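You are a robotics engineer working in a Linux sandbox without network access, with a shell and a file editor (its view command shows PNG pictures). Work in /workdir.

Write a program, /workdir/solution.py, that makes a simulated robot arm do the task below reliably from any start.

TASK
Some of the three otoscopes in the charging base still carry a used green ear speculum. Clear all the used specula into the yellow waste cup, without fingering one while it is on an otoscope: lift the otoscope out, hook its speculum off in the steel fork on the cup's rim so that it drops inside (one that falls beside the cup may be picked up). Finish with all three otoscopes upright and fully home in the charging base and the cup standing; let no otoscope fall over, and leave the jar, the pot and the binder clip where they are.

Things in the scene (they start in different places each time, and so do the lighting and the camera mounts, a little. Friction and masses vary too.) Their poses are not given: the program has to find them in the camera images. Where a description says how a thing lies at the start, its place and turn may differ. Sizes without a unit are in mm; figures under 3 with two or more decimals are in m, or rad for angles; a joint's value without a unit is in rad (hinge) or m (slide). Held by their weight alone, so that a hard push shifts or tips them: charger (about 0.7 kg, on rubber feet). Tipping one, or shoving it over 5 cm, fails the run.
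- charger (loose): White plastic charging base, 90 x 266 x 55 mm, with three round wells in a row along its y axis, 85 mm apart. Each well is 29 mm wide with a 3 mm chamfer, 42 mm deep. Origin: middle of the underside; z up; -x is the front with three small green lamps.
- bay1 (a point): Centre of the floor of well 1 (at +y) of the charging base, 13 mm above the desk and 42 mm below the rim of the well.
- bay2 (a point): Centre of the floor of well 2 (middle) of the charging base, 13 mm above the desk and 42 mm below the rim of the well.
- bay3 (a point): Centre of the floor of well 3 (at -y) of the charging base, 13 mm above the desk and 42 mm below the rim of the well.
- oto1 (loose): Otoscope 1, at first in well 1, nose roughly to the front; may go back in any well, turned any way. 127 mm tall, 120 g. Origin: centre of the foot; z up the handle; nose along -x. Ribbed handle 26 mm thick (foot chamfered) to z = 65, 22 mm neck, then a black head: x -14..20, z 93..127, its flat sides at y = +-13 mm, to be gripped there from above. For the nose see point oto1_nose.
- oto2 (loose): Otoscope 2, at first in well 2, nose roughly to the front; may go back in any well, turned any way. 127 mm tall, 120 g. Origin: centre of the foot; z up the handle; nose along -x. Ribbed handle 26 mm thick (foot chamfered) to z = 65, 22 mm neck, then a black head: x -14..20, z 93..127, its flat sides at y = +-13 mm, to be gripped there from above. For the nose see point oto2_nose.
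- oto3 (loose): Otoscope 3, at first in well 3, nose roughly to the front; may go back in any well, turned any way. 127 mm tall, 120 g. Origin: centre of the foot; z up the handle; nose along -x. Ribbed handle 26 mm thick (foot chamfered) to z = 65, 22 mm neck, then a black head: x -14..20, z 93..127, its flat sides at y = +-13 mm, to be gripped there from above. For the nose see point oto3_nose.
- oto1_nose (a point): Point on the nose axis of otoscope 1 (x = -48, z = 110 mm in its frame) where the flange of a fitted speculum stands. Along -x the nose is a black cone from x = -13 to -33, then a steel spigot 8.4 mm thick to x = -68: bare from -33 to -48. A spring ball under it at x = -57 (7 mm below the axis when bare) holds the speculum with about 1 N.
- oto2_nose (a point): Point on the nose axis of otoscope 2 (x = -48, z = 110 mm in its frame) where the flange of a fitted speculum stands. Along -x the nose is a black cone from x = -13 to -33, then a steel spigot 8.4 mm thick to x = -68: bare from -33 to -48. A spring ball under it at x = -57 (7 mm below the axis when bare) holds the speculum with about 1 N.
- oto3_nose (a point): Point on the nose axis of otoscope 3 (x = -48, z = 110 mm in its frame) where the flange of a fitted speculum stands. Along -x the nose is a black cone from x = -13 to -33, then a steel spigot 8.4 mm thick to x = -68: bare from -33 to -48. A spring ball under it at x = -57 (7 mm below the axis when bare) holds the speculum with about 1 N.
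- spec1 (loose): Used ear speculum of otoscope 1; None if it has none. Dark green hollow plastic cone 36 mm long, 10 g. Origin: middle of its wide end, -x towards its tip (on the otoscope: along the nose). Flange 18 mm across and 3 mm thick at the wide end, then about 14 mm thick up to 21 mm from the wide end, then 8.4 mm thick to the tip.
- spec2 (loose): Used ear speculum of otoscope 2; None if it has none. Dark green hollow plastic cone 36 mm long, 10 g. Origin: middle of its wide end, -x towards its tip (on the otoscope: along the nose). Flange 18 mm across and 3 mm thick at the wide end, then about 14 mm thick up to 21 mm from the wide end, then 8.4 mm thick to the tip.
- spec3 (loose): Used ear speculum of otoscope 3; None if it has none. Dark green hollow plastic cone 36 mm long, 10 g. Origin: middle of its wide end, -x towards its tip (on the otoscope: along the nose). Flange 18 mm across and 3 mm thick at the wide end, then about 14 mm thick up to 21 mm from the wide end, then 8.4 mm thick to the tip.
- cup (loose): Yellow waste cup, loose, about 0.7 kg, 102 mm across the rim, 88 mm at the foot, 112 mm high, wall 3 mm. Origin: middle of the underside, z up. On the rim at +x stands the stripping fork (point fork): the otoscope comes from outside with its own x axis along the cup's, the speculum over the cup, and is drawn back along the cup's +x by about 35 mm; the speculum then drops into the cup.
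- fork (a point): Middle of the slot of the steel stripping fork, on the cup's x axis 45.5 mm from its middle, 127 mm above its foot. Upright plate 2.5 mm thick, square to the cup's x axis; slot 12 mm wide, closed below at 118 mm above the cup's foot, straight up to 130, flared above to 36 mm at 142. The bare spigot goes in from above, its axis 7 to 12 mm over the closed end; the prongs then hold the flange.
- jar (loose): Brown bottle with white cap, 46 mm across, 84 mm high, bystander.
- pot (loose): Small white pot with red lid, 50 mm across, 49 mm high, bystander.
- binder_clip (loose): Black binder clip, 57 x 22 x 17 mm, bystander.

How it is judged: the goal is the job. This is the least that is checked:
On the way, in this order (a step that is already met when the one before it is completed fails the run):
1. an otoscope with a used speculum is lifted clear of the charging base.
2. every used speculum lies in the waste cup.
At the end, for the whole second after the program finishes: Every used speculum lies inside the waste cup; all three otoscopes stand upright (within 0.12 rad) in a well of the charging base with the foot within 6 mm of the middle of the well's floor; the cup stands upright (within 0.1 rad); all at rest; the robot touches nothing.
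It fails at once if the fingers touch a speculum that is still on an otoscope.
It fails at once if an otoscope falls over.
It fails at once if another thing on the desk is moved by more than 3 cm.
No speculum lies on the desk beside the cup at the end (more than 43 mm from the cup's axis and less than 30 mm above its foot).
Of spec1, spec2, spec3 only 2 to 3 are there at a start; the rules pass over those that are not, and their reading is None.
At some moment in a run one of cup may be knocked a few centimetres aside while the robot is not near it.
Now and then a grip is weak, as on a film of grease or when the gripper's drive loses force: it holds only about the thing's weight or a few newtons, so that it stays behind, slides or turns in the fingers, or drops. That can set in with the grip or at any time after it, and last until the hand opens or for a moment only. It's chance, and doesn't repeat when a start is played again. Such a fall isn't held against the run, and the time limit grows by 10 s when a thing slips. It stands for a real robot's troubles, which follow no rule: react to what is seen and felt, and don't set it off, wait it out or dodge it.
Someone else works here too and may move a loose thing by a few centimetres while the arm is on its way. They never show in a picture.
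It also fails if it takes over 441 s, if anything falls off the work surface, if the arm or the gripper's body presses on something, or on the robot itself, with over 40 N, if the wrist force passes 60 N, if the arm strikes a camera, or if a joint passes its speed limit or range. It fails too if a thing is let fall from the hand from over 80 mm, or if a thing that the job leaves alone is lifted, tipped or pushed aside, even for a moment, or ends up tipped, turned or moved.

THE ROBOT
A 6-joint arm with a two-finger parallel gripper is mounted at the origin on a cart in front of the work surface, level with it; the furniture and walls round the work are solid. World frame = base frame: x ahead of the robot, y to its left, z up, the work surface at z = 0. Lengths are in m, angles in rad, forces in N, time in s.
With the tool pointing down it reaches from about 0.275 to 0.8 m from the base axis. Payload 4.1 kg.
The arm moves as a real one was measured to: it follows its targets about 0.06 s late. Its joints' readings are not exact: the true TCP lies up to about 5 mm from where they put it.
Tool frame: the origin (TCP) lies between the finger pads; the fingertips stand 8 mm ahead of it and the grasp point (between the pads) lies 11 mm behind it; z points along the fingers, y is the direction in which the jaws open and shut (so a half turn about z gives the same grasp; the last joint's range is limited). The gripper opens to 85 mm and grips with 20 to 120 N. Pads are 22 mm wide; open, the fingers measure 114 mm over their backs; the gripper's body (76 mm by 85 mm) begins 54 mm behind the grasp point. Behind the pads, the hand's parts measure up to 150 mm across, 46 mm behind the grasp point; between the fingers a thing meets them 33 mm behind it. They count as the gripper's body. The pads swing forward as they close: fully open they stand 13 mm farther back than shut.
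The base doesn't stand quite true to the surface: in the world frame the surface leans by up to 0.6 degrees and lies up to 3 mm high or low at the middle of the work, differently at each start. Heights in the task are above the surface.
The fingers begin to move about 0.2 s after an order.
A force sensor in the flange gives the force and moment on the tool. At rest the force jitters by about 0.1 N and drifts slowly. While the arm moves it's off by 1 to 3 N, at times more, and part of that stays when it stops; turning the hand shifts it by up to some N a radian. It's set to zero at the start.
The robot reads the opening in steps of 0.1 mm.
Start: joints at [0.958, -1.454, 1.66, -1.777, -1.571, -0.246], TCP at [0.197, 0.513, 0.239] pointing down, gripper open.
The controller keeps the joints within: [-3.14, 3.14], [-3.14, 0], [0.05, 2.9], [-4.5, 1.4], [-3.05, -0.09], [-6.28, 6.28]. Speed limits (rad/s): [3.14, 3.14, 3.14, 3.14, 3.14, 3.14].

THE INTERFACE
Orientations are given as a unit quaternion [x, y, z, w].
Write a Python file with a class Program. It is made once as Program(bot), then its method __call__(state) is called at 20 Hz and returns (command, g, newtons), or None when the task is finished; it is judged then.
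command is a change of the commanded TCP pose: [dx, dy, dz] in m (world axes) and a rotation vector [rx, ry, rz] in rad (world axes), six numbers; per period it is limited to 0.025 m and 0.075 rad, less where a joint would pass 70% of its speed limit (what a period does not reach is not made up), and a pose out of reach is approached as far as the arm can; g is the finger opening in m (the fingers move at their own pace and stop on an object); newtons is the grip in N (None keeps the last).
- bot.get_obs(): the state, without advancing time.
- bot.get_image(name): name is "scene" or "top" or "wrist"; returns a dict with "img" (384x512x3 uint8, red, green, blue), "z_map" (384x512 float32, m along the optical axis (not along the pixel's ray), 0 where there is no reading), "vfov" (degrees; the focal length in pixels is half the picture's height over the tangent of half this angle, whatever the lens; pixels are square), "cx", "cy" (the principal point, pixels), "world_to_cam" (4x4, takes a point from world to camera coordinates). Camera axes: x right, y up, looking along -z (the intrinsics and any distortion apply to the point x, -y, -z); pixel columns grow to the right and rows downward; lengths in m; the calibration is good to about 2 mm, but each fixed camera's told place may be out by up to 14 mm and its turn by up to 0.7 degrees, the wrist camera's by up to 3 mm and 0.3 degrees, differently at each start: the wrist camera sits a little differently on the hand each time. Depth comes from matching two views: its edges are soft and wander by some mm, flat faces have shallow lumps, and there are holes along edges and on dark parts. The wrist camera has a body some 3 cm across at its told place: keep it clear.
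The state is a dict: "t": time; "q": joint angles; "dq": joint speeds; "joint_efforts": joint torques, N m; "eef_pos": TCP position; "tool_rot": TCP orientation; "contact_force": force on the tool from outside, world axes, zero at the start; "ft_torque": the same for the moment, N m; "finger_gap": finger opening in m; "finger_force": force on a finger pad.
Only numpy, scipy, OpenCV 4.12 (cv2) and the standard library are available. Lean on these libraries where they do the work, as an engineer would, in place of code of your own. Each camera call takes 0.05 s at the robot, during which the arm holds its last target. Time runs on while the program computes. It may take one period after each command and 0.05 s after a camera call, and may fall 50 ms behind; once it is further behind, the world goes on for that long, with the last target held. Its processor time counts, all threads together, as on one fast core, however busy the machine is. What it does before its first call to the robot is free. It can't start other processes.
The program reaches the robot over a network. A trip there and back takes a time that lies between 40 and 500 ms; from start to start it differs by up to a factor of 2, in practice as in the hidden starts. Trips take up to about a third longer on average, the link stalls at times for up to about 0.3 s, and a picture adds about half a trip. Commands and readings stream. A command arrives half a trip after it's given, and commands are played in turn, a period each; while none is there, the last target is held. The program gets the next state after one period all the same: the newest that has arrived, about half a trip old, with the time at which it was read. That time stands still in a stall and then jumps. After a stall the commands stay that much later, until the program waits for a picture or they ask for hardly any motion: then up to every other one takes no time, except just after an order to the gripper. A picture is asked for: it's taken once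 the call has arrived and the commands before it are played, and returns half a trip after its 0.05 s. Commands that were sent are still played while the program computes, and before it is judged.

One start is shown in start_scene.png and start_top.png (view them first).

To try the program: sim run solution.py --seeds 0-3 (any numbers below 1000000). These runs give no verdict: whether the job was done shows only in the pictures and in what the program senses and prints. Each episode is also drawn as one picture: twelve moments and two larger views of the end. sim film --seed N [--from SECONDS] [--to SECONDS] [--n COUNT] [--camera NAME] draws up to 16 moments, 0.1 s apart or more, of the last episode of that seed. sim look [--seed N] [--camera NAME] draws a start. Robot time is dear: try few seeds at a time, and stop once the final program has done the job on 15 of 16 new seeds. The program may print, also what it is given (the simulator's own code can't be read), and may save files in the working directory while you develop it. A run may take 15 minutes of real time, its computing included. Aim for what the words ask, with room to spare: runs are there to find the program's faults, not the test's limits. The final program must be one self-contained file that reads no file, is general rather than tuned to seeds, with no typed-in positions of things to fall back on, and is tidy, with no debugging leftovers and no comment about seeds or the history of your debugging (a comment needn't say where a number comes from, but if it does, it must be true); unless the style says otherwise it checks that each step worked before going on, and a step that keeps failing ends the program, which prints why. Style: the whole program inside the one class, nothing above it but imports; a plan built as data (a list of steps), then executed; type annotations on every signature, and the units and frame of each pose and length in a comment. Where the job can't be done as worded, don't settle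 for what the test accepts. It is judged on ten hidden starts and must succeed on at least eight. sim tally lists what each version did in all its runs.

View /workdir/start_scene.png

View /workdir/start_top.png

```bash
cd /workdir; ls -la; sim --help; sim run --help; sim film --help; sim look --help; nproc; python3 -V
```

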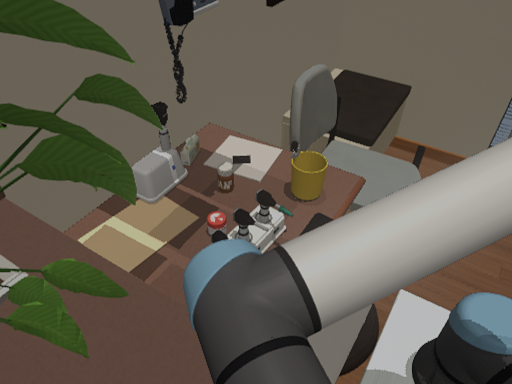

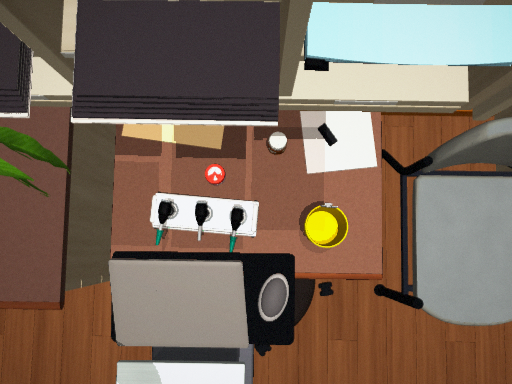

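```text
total 516
drwxr-xr-x  3 agent agent   4096 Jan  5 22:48 .
drwxr-xr-x 23 root  root    4096 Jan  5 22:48 ..
drwxr-xr-x  2 agent agent   4096 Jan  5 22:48 pics
-rw-r--r--  1 agent agent 215791 Jan  1  1970 start_scene.png
-rw-r--r--  1 agent agent 297726 Jan  1  1970 start_top.png
usage: sim [-h] {run,look,film,tally} ...

positional arguments:
  {run,look,film,tally}

options:
  -h, --help            show this help message and exit
usage: sim run [-h] [--seeds SEEDS] [--film] program

positional arguments:
  program

options:
  -h, --help     show this help message and exit
  --seeds SEEDS
  --film
usage: sim film [-h] [--seed SEED] [--from START] [--to STOP] [--n N]
                [--camera CAMERA]

options:
  -h, --help       show this help message and exit
  --seed SEED
  --from START
  --to STOP
  --n N
  --camera CAMERA
usage: sim look [-h] [--seed SEED] [--camera CAMERA]

options:
  -h, --help       show this help message and exit
  --seed SEED
  --camera CAMERA
4
Python 3.13.15
```

```bash
cd /workdir; for s in 1 2 3 4 5 6; do sim look --seed $s --camera top; done; sim look --seed 1 --camera wrist; sim look --seed 1; ls pics; python3 -c "import matplotlib" 
```

```text
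picture: /workdir/pics/look_1.png
picture: /workdir/pics/look_2.png
picture: /workdir/pics/look_3.png
picture: /workdir/pics/look_4.png
picture: /workdir/pics/look_5.png
picture: /workdir/pics/look_6.png
picture: /workdir/pics/look_7.png
picture: /workdir/pics/look_8.png
look_1.png
look_2.png
look_3.png
look_4.png
look_5.png
look_6.png
look_7.png
look_8.png
Traceback (most recent call last):
  File "<string>", line 1, in <module>
    import matplotlib
ModuleNotFoundError: No module named 'matplotlib'
```

```bash
cd /workdir; cat > mont.py <<'E'
import sys,cv2,numpy as np
out=sys.argv[1]; n=int(sys.argv[2]); ims=[cv2.imread(f) for f in sys.argv[3:]]
print([i.shape for i in ims])
h,w=ims[0].shape[:2]
ims=[cv2.resize(i,(w,h)) for i in ims]
while len(ims)%n: ims.append(ims[0]*0)
cv2.imwrite(out,np.vstack([np.hstack(ims[i:i+n]) for i in range(0,len(ims),n)]))
E
python3 mont.py m.png 3 pics/look_*.png
```

View /workdir/m.png

```text
[(384, 512, 3), (384, 512, 3), (384, 512, 3), (384, 512, 3), (384, 512, 3), (384, 512, 3), (384, 512, 3), (384, 512, 3)]
```

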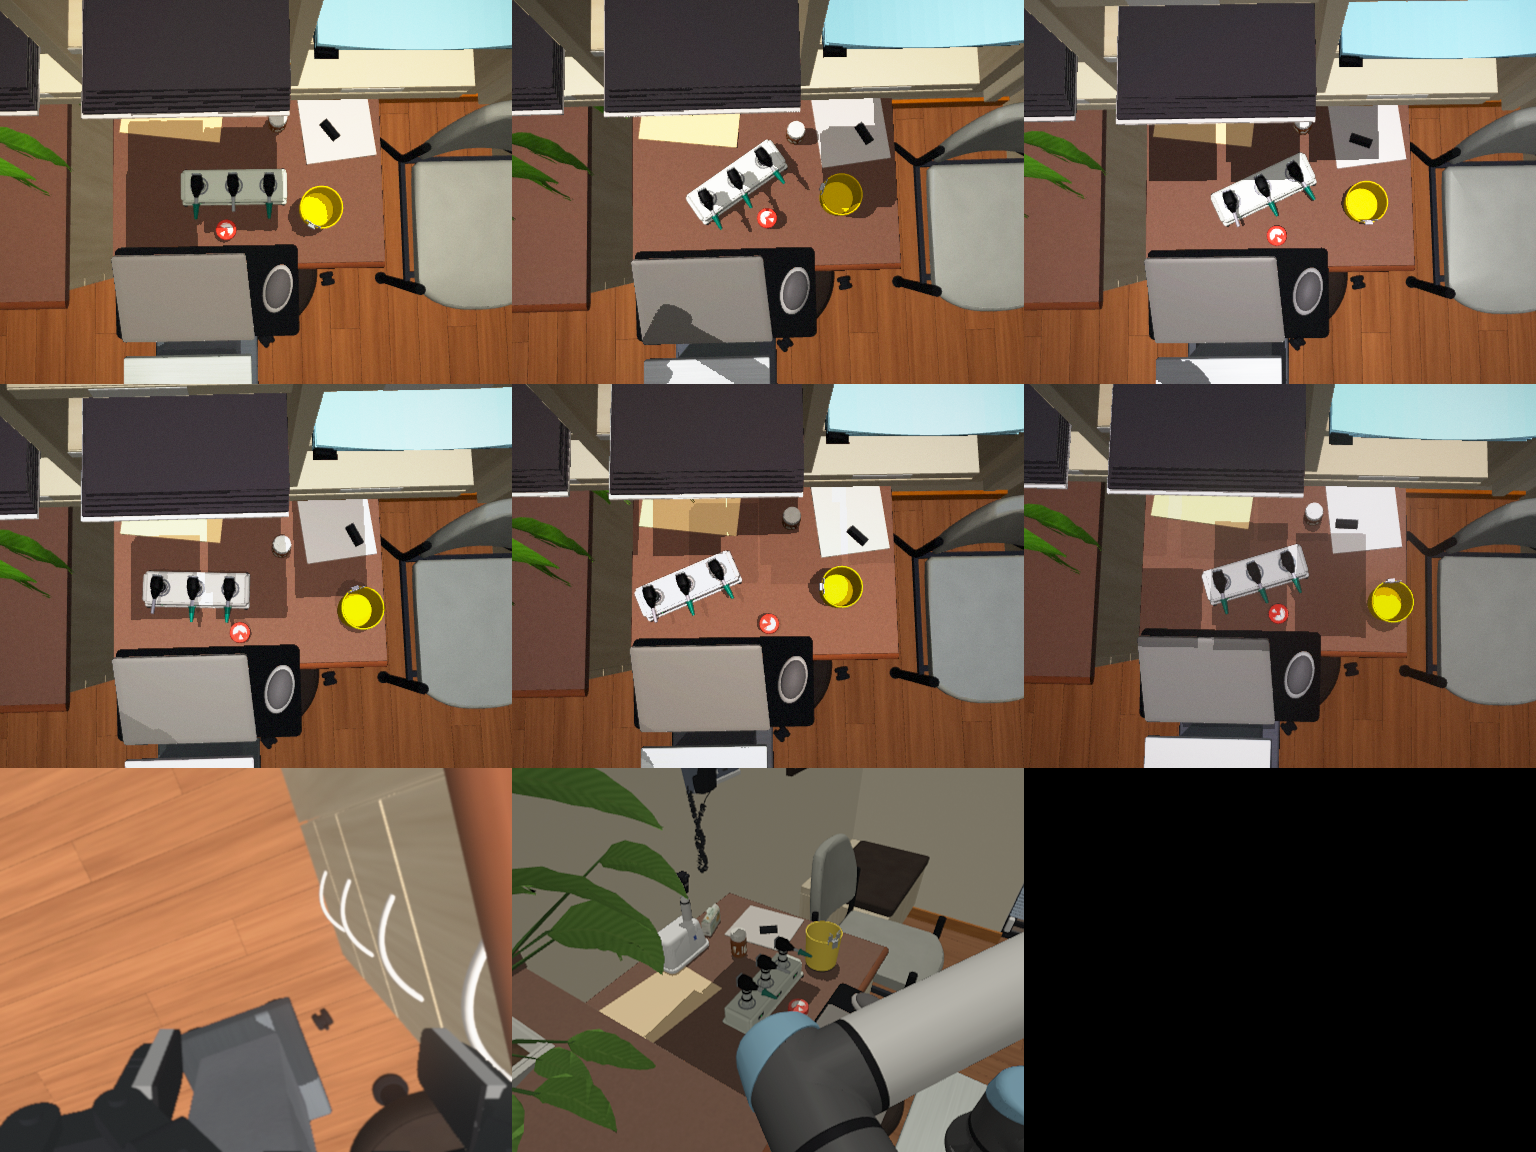

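```bash
cd /workdir; mkdir -p d; cat > p0.py <<'E'
import numpy as np, pickle
class Program:
    def __init__(s,bot): s.bot=bot
    def __call__(s,st):
        d={n:s.bot.get_image(n) for n in ("top","scene","wrist")}
        d['st']=s.bot.get_obs()
        pickle.dump(d,open('/workdir/d/p0.pkl','wb'))
        np.set_printoptions(precision=4,suppress=True)
        print(st); print(d['st'])
        for n in ("top","scene","wrist"):
            print(n,{k:v for k,v in d[n].items() if k not in('img','z_map')})
        return None
E
sim run p0.py --seeds 1; ls d; sim tally
```

```text
seed 1: ran (3.03 s)
  peaks (forces smoothed over 0.04 s; joint_speed as a share of its limit): {'wrist_N': 0.02, 'joint_speed': 0.0}
  printed:
    {'t': 0.0, 'q': array([ 0.9579, -1.4535,  1.66  , -1.7773, -1.5708, -0.2461]), 'dq': array([-0.0007,  0.0006, -0.0024,  0.    ,  0.0033,  0.0026]), 'joint_efforts': array([ -0.2306, -27.6627, -22.7137,  -2.5628,   0.0245,   0.0366]), 'eef_pos': array([0.1972, 0.5134, 0.2393]), 'tool_rot': array([ 0.8242,  0.5663,  0.    , -0.    ]), 'contact_force': array([0., 0., 0.]), 'ft_torque': array([0.0072, 0.0048, 0.0027]), 'finger_force': 0.0, 'finger_gap': 0.085436}
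    {'t': 1.5667, 'q': array([ 0.9579, -1.4535,  1.66  , -1.7773, -1.5708, -0.2461]), 'dq': array([-0.0031, -0.0022, -0.0017,  0.0002, -0.0008, -0.    ]), 'joint_efforts': array([ -0.2549, -27.6621, -22.7627,  -2.493 ,  -0.0724,   0.0228]), 'eef_pos': array([0.1972, 0.5134, 0.2393]), 'tool_rot': array([ 0.8242,  0.5663, -0.    ,  0.    ]), 'contact_force': array([-0.04  , -0.0832, -0.2915]), 'ft_torque': array([-0.0013, -0.0081, -0.0026]), 'finger_force': 0.0, 'finger_gap': 0.085436}
    top {'vfov': 38.59963075139757, 'cx': 256.4076980948752, 'cy': 187.65068339527235, 'world_to_cam': array([[-0.019 , -0.9998,  0.0003, -0.153 ],
           [ 0.9965, -0.0189,  0.0814, -0.5614],
           [-0.0813,  0.0019,  0.9967, -1.3579],
           [ 0.    ,  0.    ,  0.    ,  1.    ]])}
    scene {'vfov': 50.90729334195186, 'cx': 251.30027316027542, 'cy': 192.02694688327884, 'world_to_cam': array([[-0.8446, -0.5354,  0.0004,  0.4296],
           [ 0.3545, -0.5587,  0.7498, -0.3662],
           [-0.4012,  0.6335,  0.6617, -0.7595],
           [ 0.    ,  0.    ,  0.    ,  1.    ]])}
    wrist {'vfov': 51.30674251700941, 'cx': 249.65825410829228, 'cy': 189.40600112887003, 'world_to_cam': array([[ 0.9339, -0.3575, -0.0006,  0.0188],
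           [ 0.3428,  0.8958, -0.2828, -0.4901],
           [ 0.1017,  0.2639,  0.9592, -0.5352],
           [ 0.    ,  0.    ,  0.    ,  1.    ]])}
1 run
p0.pkl
version 1, p0.py: 1 runs, on seeds 1; peak wrist force 0 N, highest fall 0 mm, largest shift of a thing to be left alone 0 mm
The program as it stands hasn't run.
```

```bash
cd /workdir; cat > u.py <<'E'
import numpy as np,pickle,cv2
from scipy.spatial.transform import Rotation as R
np.set_printoptions(precision=4,suppress=True,linewidth=160)
def cloud(c):
    z=c['z_map'];h,w=z.shape;f=h/2/np.tan(np.radians(c['vfov'])/2)
    u,v=np.meshgrid(np.arange(w),np.arange(h))
    P=np.stack([(u-c['cx'])/f*z,-(v-c['cy'])/f*z,-z],-1)
    T=np.linalg.inv(c['world_to_cam'])
    W=P@T[:3,:3].T+T[:3,3]; W[z<=0]=np.nan
    return W
def col(z,a,b):
    i=cv2.applyColorMap((np.clip((np.nan_to_num(z)-a)/(b-a),0,1)*255).astype('u1'),cv2.COLORMAP_TURBO); i[np.isnan(z)]=0;return i
E
cat > a.py <<'E'
from u import *
d=pickle.load(open('d/p0.pkl','rb'))
st=d['st'];T=np.eye(4);T[:3,:3]=R.from_quat(st['tool_rot']).as_matrix();T[:3,3]=st['eef_pos']
print(T);print(np.linalg.inv(T)@np.linalg.inv(d['wrist']['world_to_cam']))
rows=[]
for n in('top','scene','wrist'):
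    print(n,np.linalg.inv(d[n]['world_to_cam'])[:3,3])
    W=cloud(d[n]);rows.append(np.hstack([d[n]['img'][...,::-1],col(W[...,2],-.05,.5)]))
cv2.imwrite('m.png',cv2.resize(np.vstack(rows),None,fx=1.4,fy=1.4))
W=cloud(d['top'])
for p in [(180,300),(275,290),(180,60),(180,110),(400,30),(400,80),(30,250),(30,160),(60,165),(460,230),(400,160),(120,130),(375,260),(375,110),(300,30),(200,372),(120,260),(245,260),(470,140)]: print(p,W[p[1],p[0]])
E
python3 a.py
```

View /workdir/m.png

```text
[[ 0.3587  0.9335  0.      0.1972]
 [ 0.9335 -0.3587 -0.      0.5134]
 [-0.      0.     -1.      0.2393]
 [ 0.      0.      0.      1.    ]]
[[ 0.0012  0.9592  0.2828  0.0715]
 [ 1.     -0.0014  0.0003 -0.0194]
 [ 0.0007  0.2828 -0.9592 -0.1354]
 [ 0.      0.      0.      1.    ]]
top [ 0.4461 -0.161   1.3991]
scene [0.188  0.5065 0.777 ]
wrist [0.2048 0.587  0.3747]
(180, 300) [0.284  0.0295 0.0328]
(275, 290) [ 0.3041 -0.2045  0.0347]
(180, 60) [ 0.5905 -0.1002  0.9524]
(180, 110) [ 0.5528 -0.0971  0.9324]
(400, 30) [ 0.6161 -0.2871  0.9433]
(400, 80) [ 0.609  -0.3211  0.812 ]
(30, 250) [0.4174 0.3306 0.202 ]
(30, 160) [0.6122 0.3273 0.217 ]
(60, 165) [nan nan nan]
(460, 230) [ 0.4417 -0.7772 -0.2634]
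(400, 160) [ 0.6631 -0.6144 -0.3012]
(120, 130) [0.7158 0.1851 0.0026]
(375, 260) [ 0.3706 -0.4611 -0.0027]
(375, 110) [ 0.7588 -0.4772 -0.0115]
(300, 30) [ 0.6065 -0.199   0.9731]
(200, 372) [ 0.1039 -0.0151  0.0072]
(120, 260) [0.3857 0.1705 0.0596]
(245, 260) [ 0.3787 -0.132   0.0335]
(470, 140) [ 0.6829 -0.7405 -0.0599]
```

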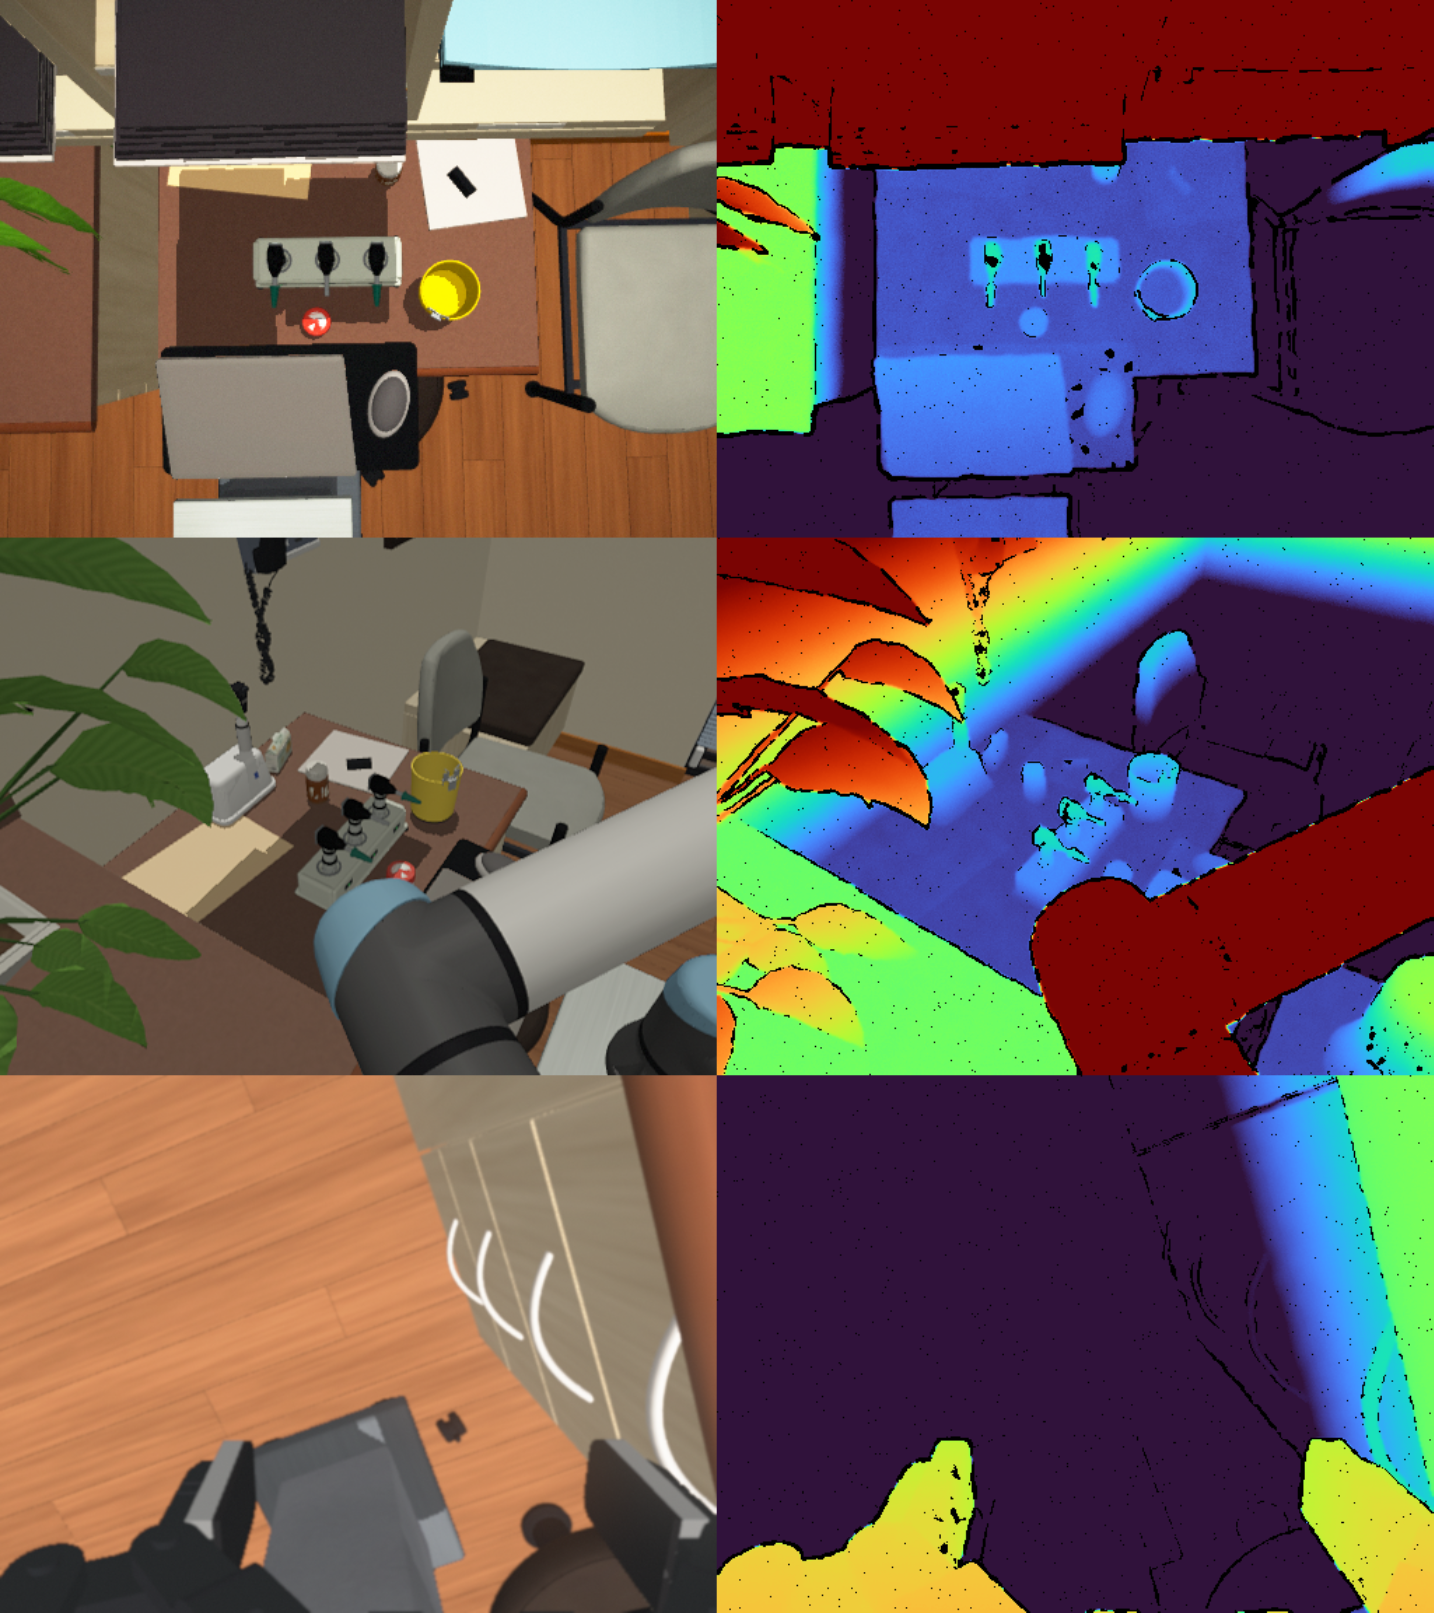

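```bash
cd /workdir; cat > p1.py <<'E'
import numpy as np, pickle, cv2, time
from scipy.spatial.transform import Rotation as R
def cloud(c):
    z=c['z_map'];h,w=z.shape;f=h/2/np.tan(np.radians(c['vfov'])/2)
    u,v=np.meshgrid(np.arange(w),np.arange(h))
    P=np.stack([(u-c['cx'])/f*z,-(v-c['cy'])/f*z,-z],-1)
    T=np.linalg.inv(c['world_to_cam'])
    W=P@T[:3,:3].T+T[:3,3]; W[z<=0]=np.nan
    return W
def rot(y): return R.from_euler('z',y)*R.from_euler('x',np.pi)
class Program:
    def __init__(s,bot): s.bot=bot; s.g=None; s.D=[]; s.open=.085
    def __call__(s,st):
        s.st=st
        if s.g is None:
            s.p=st['eef_pos'].copy(); m=R.from_quat(st['tool_rot']).as_matrix(); s.y=np.arctan2(m[1,0],m[0,0]); s.g=s.run()
        return next(s.g,None)
    def move(s,p,y,v=.25):
        p=np.array(p,float);T=max(np.linalg.norm(p-s.p)/v*1.6,abs(y-s.y)/1.2*1.6,.5);n=int(T*20)
        u=.5-.5*np.cos(np.linspace(0,np.pi,n+1));dp=p-s.p;dy=y-s.y
        for k in np.diff(u): yield (np.r_[dp*k,0,0,dy*k],s.open,60)
        s.p=p;s.y=y
    def wait(s,n):
        for i in range(n): yield (np.zeros(6),s.open,60)
    def snap(s,name):
        yield from s.wait(6)
        c=s.bot.get_image('wrist');c['st']=s.bot.get_obs();c['name']=name;s.D.append(c)
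        print(name,c['st']['t'],np.round(c['st']['eef_pos']-s.p,4),np.round(c['st']['q'],2),np.round(c['st']['contact_force'],2))
    def run(s):
        c=s.bot.get_image('top');c['name']='top';s.D.append(c);W=cloud(c)
        hsv=cv2.cvtColor(c['img'],cv2.COLOR_RGB2HSV)
        desk=(W[...,0]>.36)&(W[...,0]<.75)&(W[...,1]<.19)&(W[...,1]>-.52)
        ye=(hsv[...,0]>22)&(hsv[...,0]<36)&(hsv[...,1]>180)&desk&(W[...,2]<.15)&(W[...,2]>.06)
        cup=W[ye][:,:2].mean(0)
        hi=desk&(W[...,2]>.105)&(W[...,2]<.17)&(np.linalg.norm(W[...,:2]-cup,axis=-1)>.08)
        P=W[hi][:,:2];ch=P.mean(0);ax=np.linalg.svd(P-ch,full_matrices=False)[2][1];ax*=-np.sign(ax[0])
        y=np.arctan2(ax[1],ax[0])%(2*np.pi);ch=ch-ax*.02;side=np.array([-ax[1],ax[0]])
        print(cup,ch,y)
        yield from s.move([.2,.48,.29],s.y)
        yield from s.move([.3,.2,.29],1.5)
        yield from s.move([*(ch-ax*.02-side*.02),.27],y); yield from s.snap('survey')
        yield from s.move([*(ch-ax*.03-side*.02),.2],y); yield from s.snap('survey low')
        yield from s.move([*(ch+side*.085),.17],y); yield from s.snap('oto')
        yield from s.move([*(ch-side*.02-ax*.03),.17],y); yield from s.snap('oto2')
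        s.open=0;yield from s.wait(25); yield from s.snap('closed');s.open=.085
        yield from s.move([*(cup-ax*.03-side*.02),.27],y); yield from s.snap('cup')
        yield from s.move([*(cup-ax*.04-side*.02),.19],y); yield from s.snap('cuplow')
        yield from s.move([*(cup+ax*.04+side*.02),.19],y-np.pi); yield from s.snap('cuplow2')
        pickle.dump(s.D,open('/workdir/d/p1_%d.pkl'%int(abs(cup[1])*1e4),'wb'))
E
sim run p1.py --seeds 1-2; ls d; cat > a.py <<'E'
from u import *
import glob
for k,f in enumerate(sorted(glob.glob('d/p1_*'))):
    D=pickle.load(open(f,'rb'))[1:]
    t=[np.hstack([c['img'][...,::-1],col(cloud(c)[...,2],-.01,.16)]) for c in D]
    cv2.imwrite(f'm{k}.png',np.vstack([np.hstack(t[i:i+2]) for i in range(0,8,2)]))
E
python3 a.py
```

View /workdir/m0.png

View /workdir/m1.png

```text
seed 1: ran (23.18 s)
  peaks (forces smoothed over 0.04 s; joint_speed as a share of its limit): {'wrist_N': 3.11, 'joint_speed': 0.43}
  printed:
    [ 0.51338761 -0.32938367] [ 0.57164706 -0.11132372] 3.1576386277406767
    survey 6.2667 [ 0. -0.  0.] [-0.38 -1.35  1.46 -1.68 -1.57 -3.54] [-0.98  7.96 -0.11]
    survey low 7.6083 [-0.  0. -0.] [-0.37 -1.29  1.57 -1.85 -1.57 -3.53] [-0.87  7.82  0.42]
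    oto 9.2083 [-0.  0. -0.] [-0.55 -1.28  1.63 -1.92 -1.57 -3.71] [-0.6   8.21  0.15]
    oto2 10.7167 [ 0. -0.  0.] [-0.37 -1.27  1.62 -1.92 -1.57 -3.53] [-0.31  7.75  0.1 ]
    closed 12.875 [ 0. -0.  0.] [-0.37 -1.27  1.62 -1.92 -1.57 -3.53] [0.13 7.95 0.19]
    cup 15.3417 [-0. -0.  0.] [-0.73 -1.28  1.38 -1.66 -1.57 -3.89] [-0.25  8.39 -0.41]
    cuplow 16.6917 [ 0. -0. -0.] [-0.72 -1.23  1.51 -1.85 -1.57 -3.88] [-0.22  7.66  0.45]
    cuplow2 21.725 [-0. -0.  0.] [-0.87 -1.33  1.64 -1.88 -1.57 -0.88] [-4.6  -0.   -0.04]
seed 2: ran (25.43 s)
  peaks (forces smoothed over 0.04 s; joint_speed as a share of its limit): {'wrist_N': 3.51, 'joint_speed': 0.46}; upsets: ['cup was moved 19 mm at 18.2 s']
  printed:
    [ 0.56906254 -0.36016295] [ 0.60652307 -0.08240505] 3.7633124310208395
    survey 6.9083 [ 0. -0.  0.] [-0.31 -1.31  1.41 -1.67 -1.57 -4.07] [-3.08  1.97 -0.33]
    survey low 8.4333 [ 0. -0.  0.] [-0.3  -1.26  1.53 -1.84 -1.57 -4.06] [-2.37  1.84  0.69]
    oto 10.1833 [ 0.  0. -0.] [-0.43 -1.12  1.41 -1.86 -1.57 -4.19] [-2.44  1.87  0.29]
    oto2 11.9 [0. 0. 0.] [-0.3  -1.24  1.58 -1.91 -1.57 -4.06] [-2.47  1.16 -0.03]
    closed 14.1917 [ 0. -0.  0.] [-0.3  -1.24  1.58 -1.91 -1.57 -4.06] [-2.47  1.37 -0.  ]
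    cup 17.1417 [ 0. -0.  0.] [-0.71 -1.18  1.23 -1.62 -1.57 -4.48] [-2.11  2.32 -0.16]
    cuplow 18.6333 [ 0. -0. -0.] [-0.7  -1.14  1.38 -1.81 -1.57 -4.46] [-1.98  2.6   0.63]
    cuplow2 23.9333 [ 0. -0. -0.] [-0.83 -1.12  1.36 -1.8  -1.57 -1.45] [-1.07 -0.69  0.22]
seed 1 drawn, picture: /workdir/pics/film_3_1.png
seed 2 drawn, picture: /workdir/pics/film_3_2.png
2 run
p0.pkl
p1_3293.pkl
p1_3601.pkl
```

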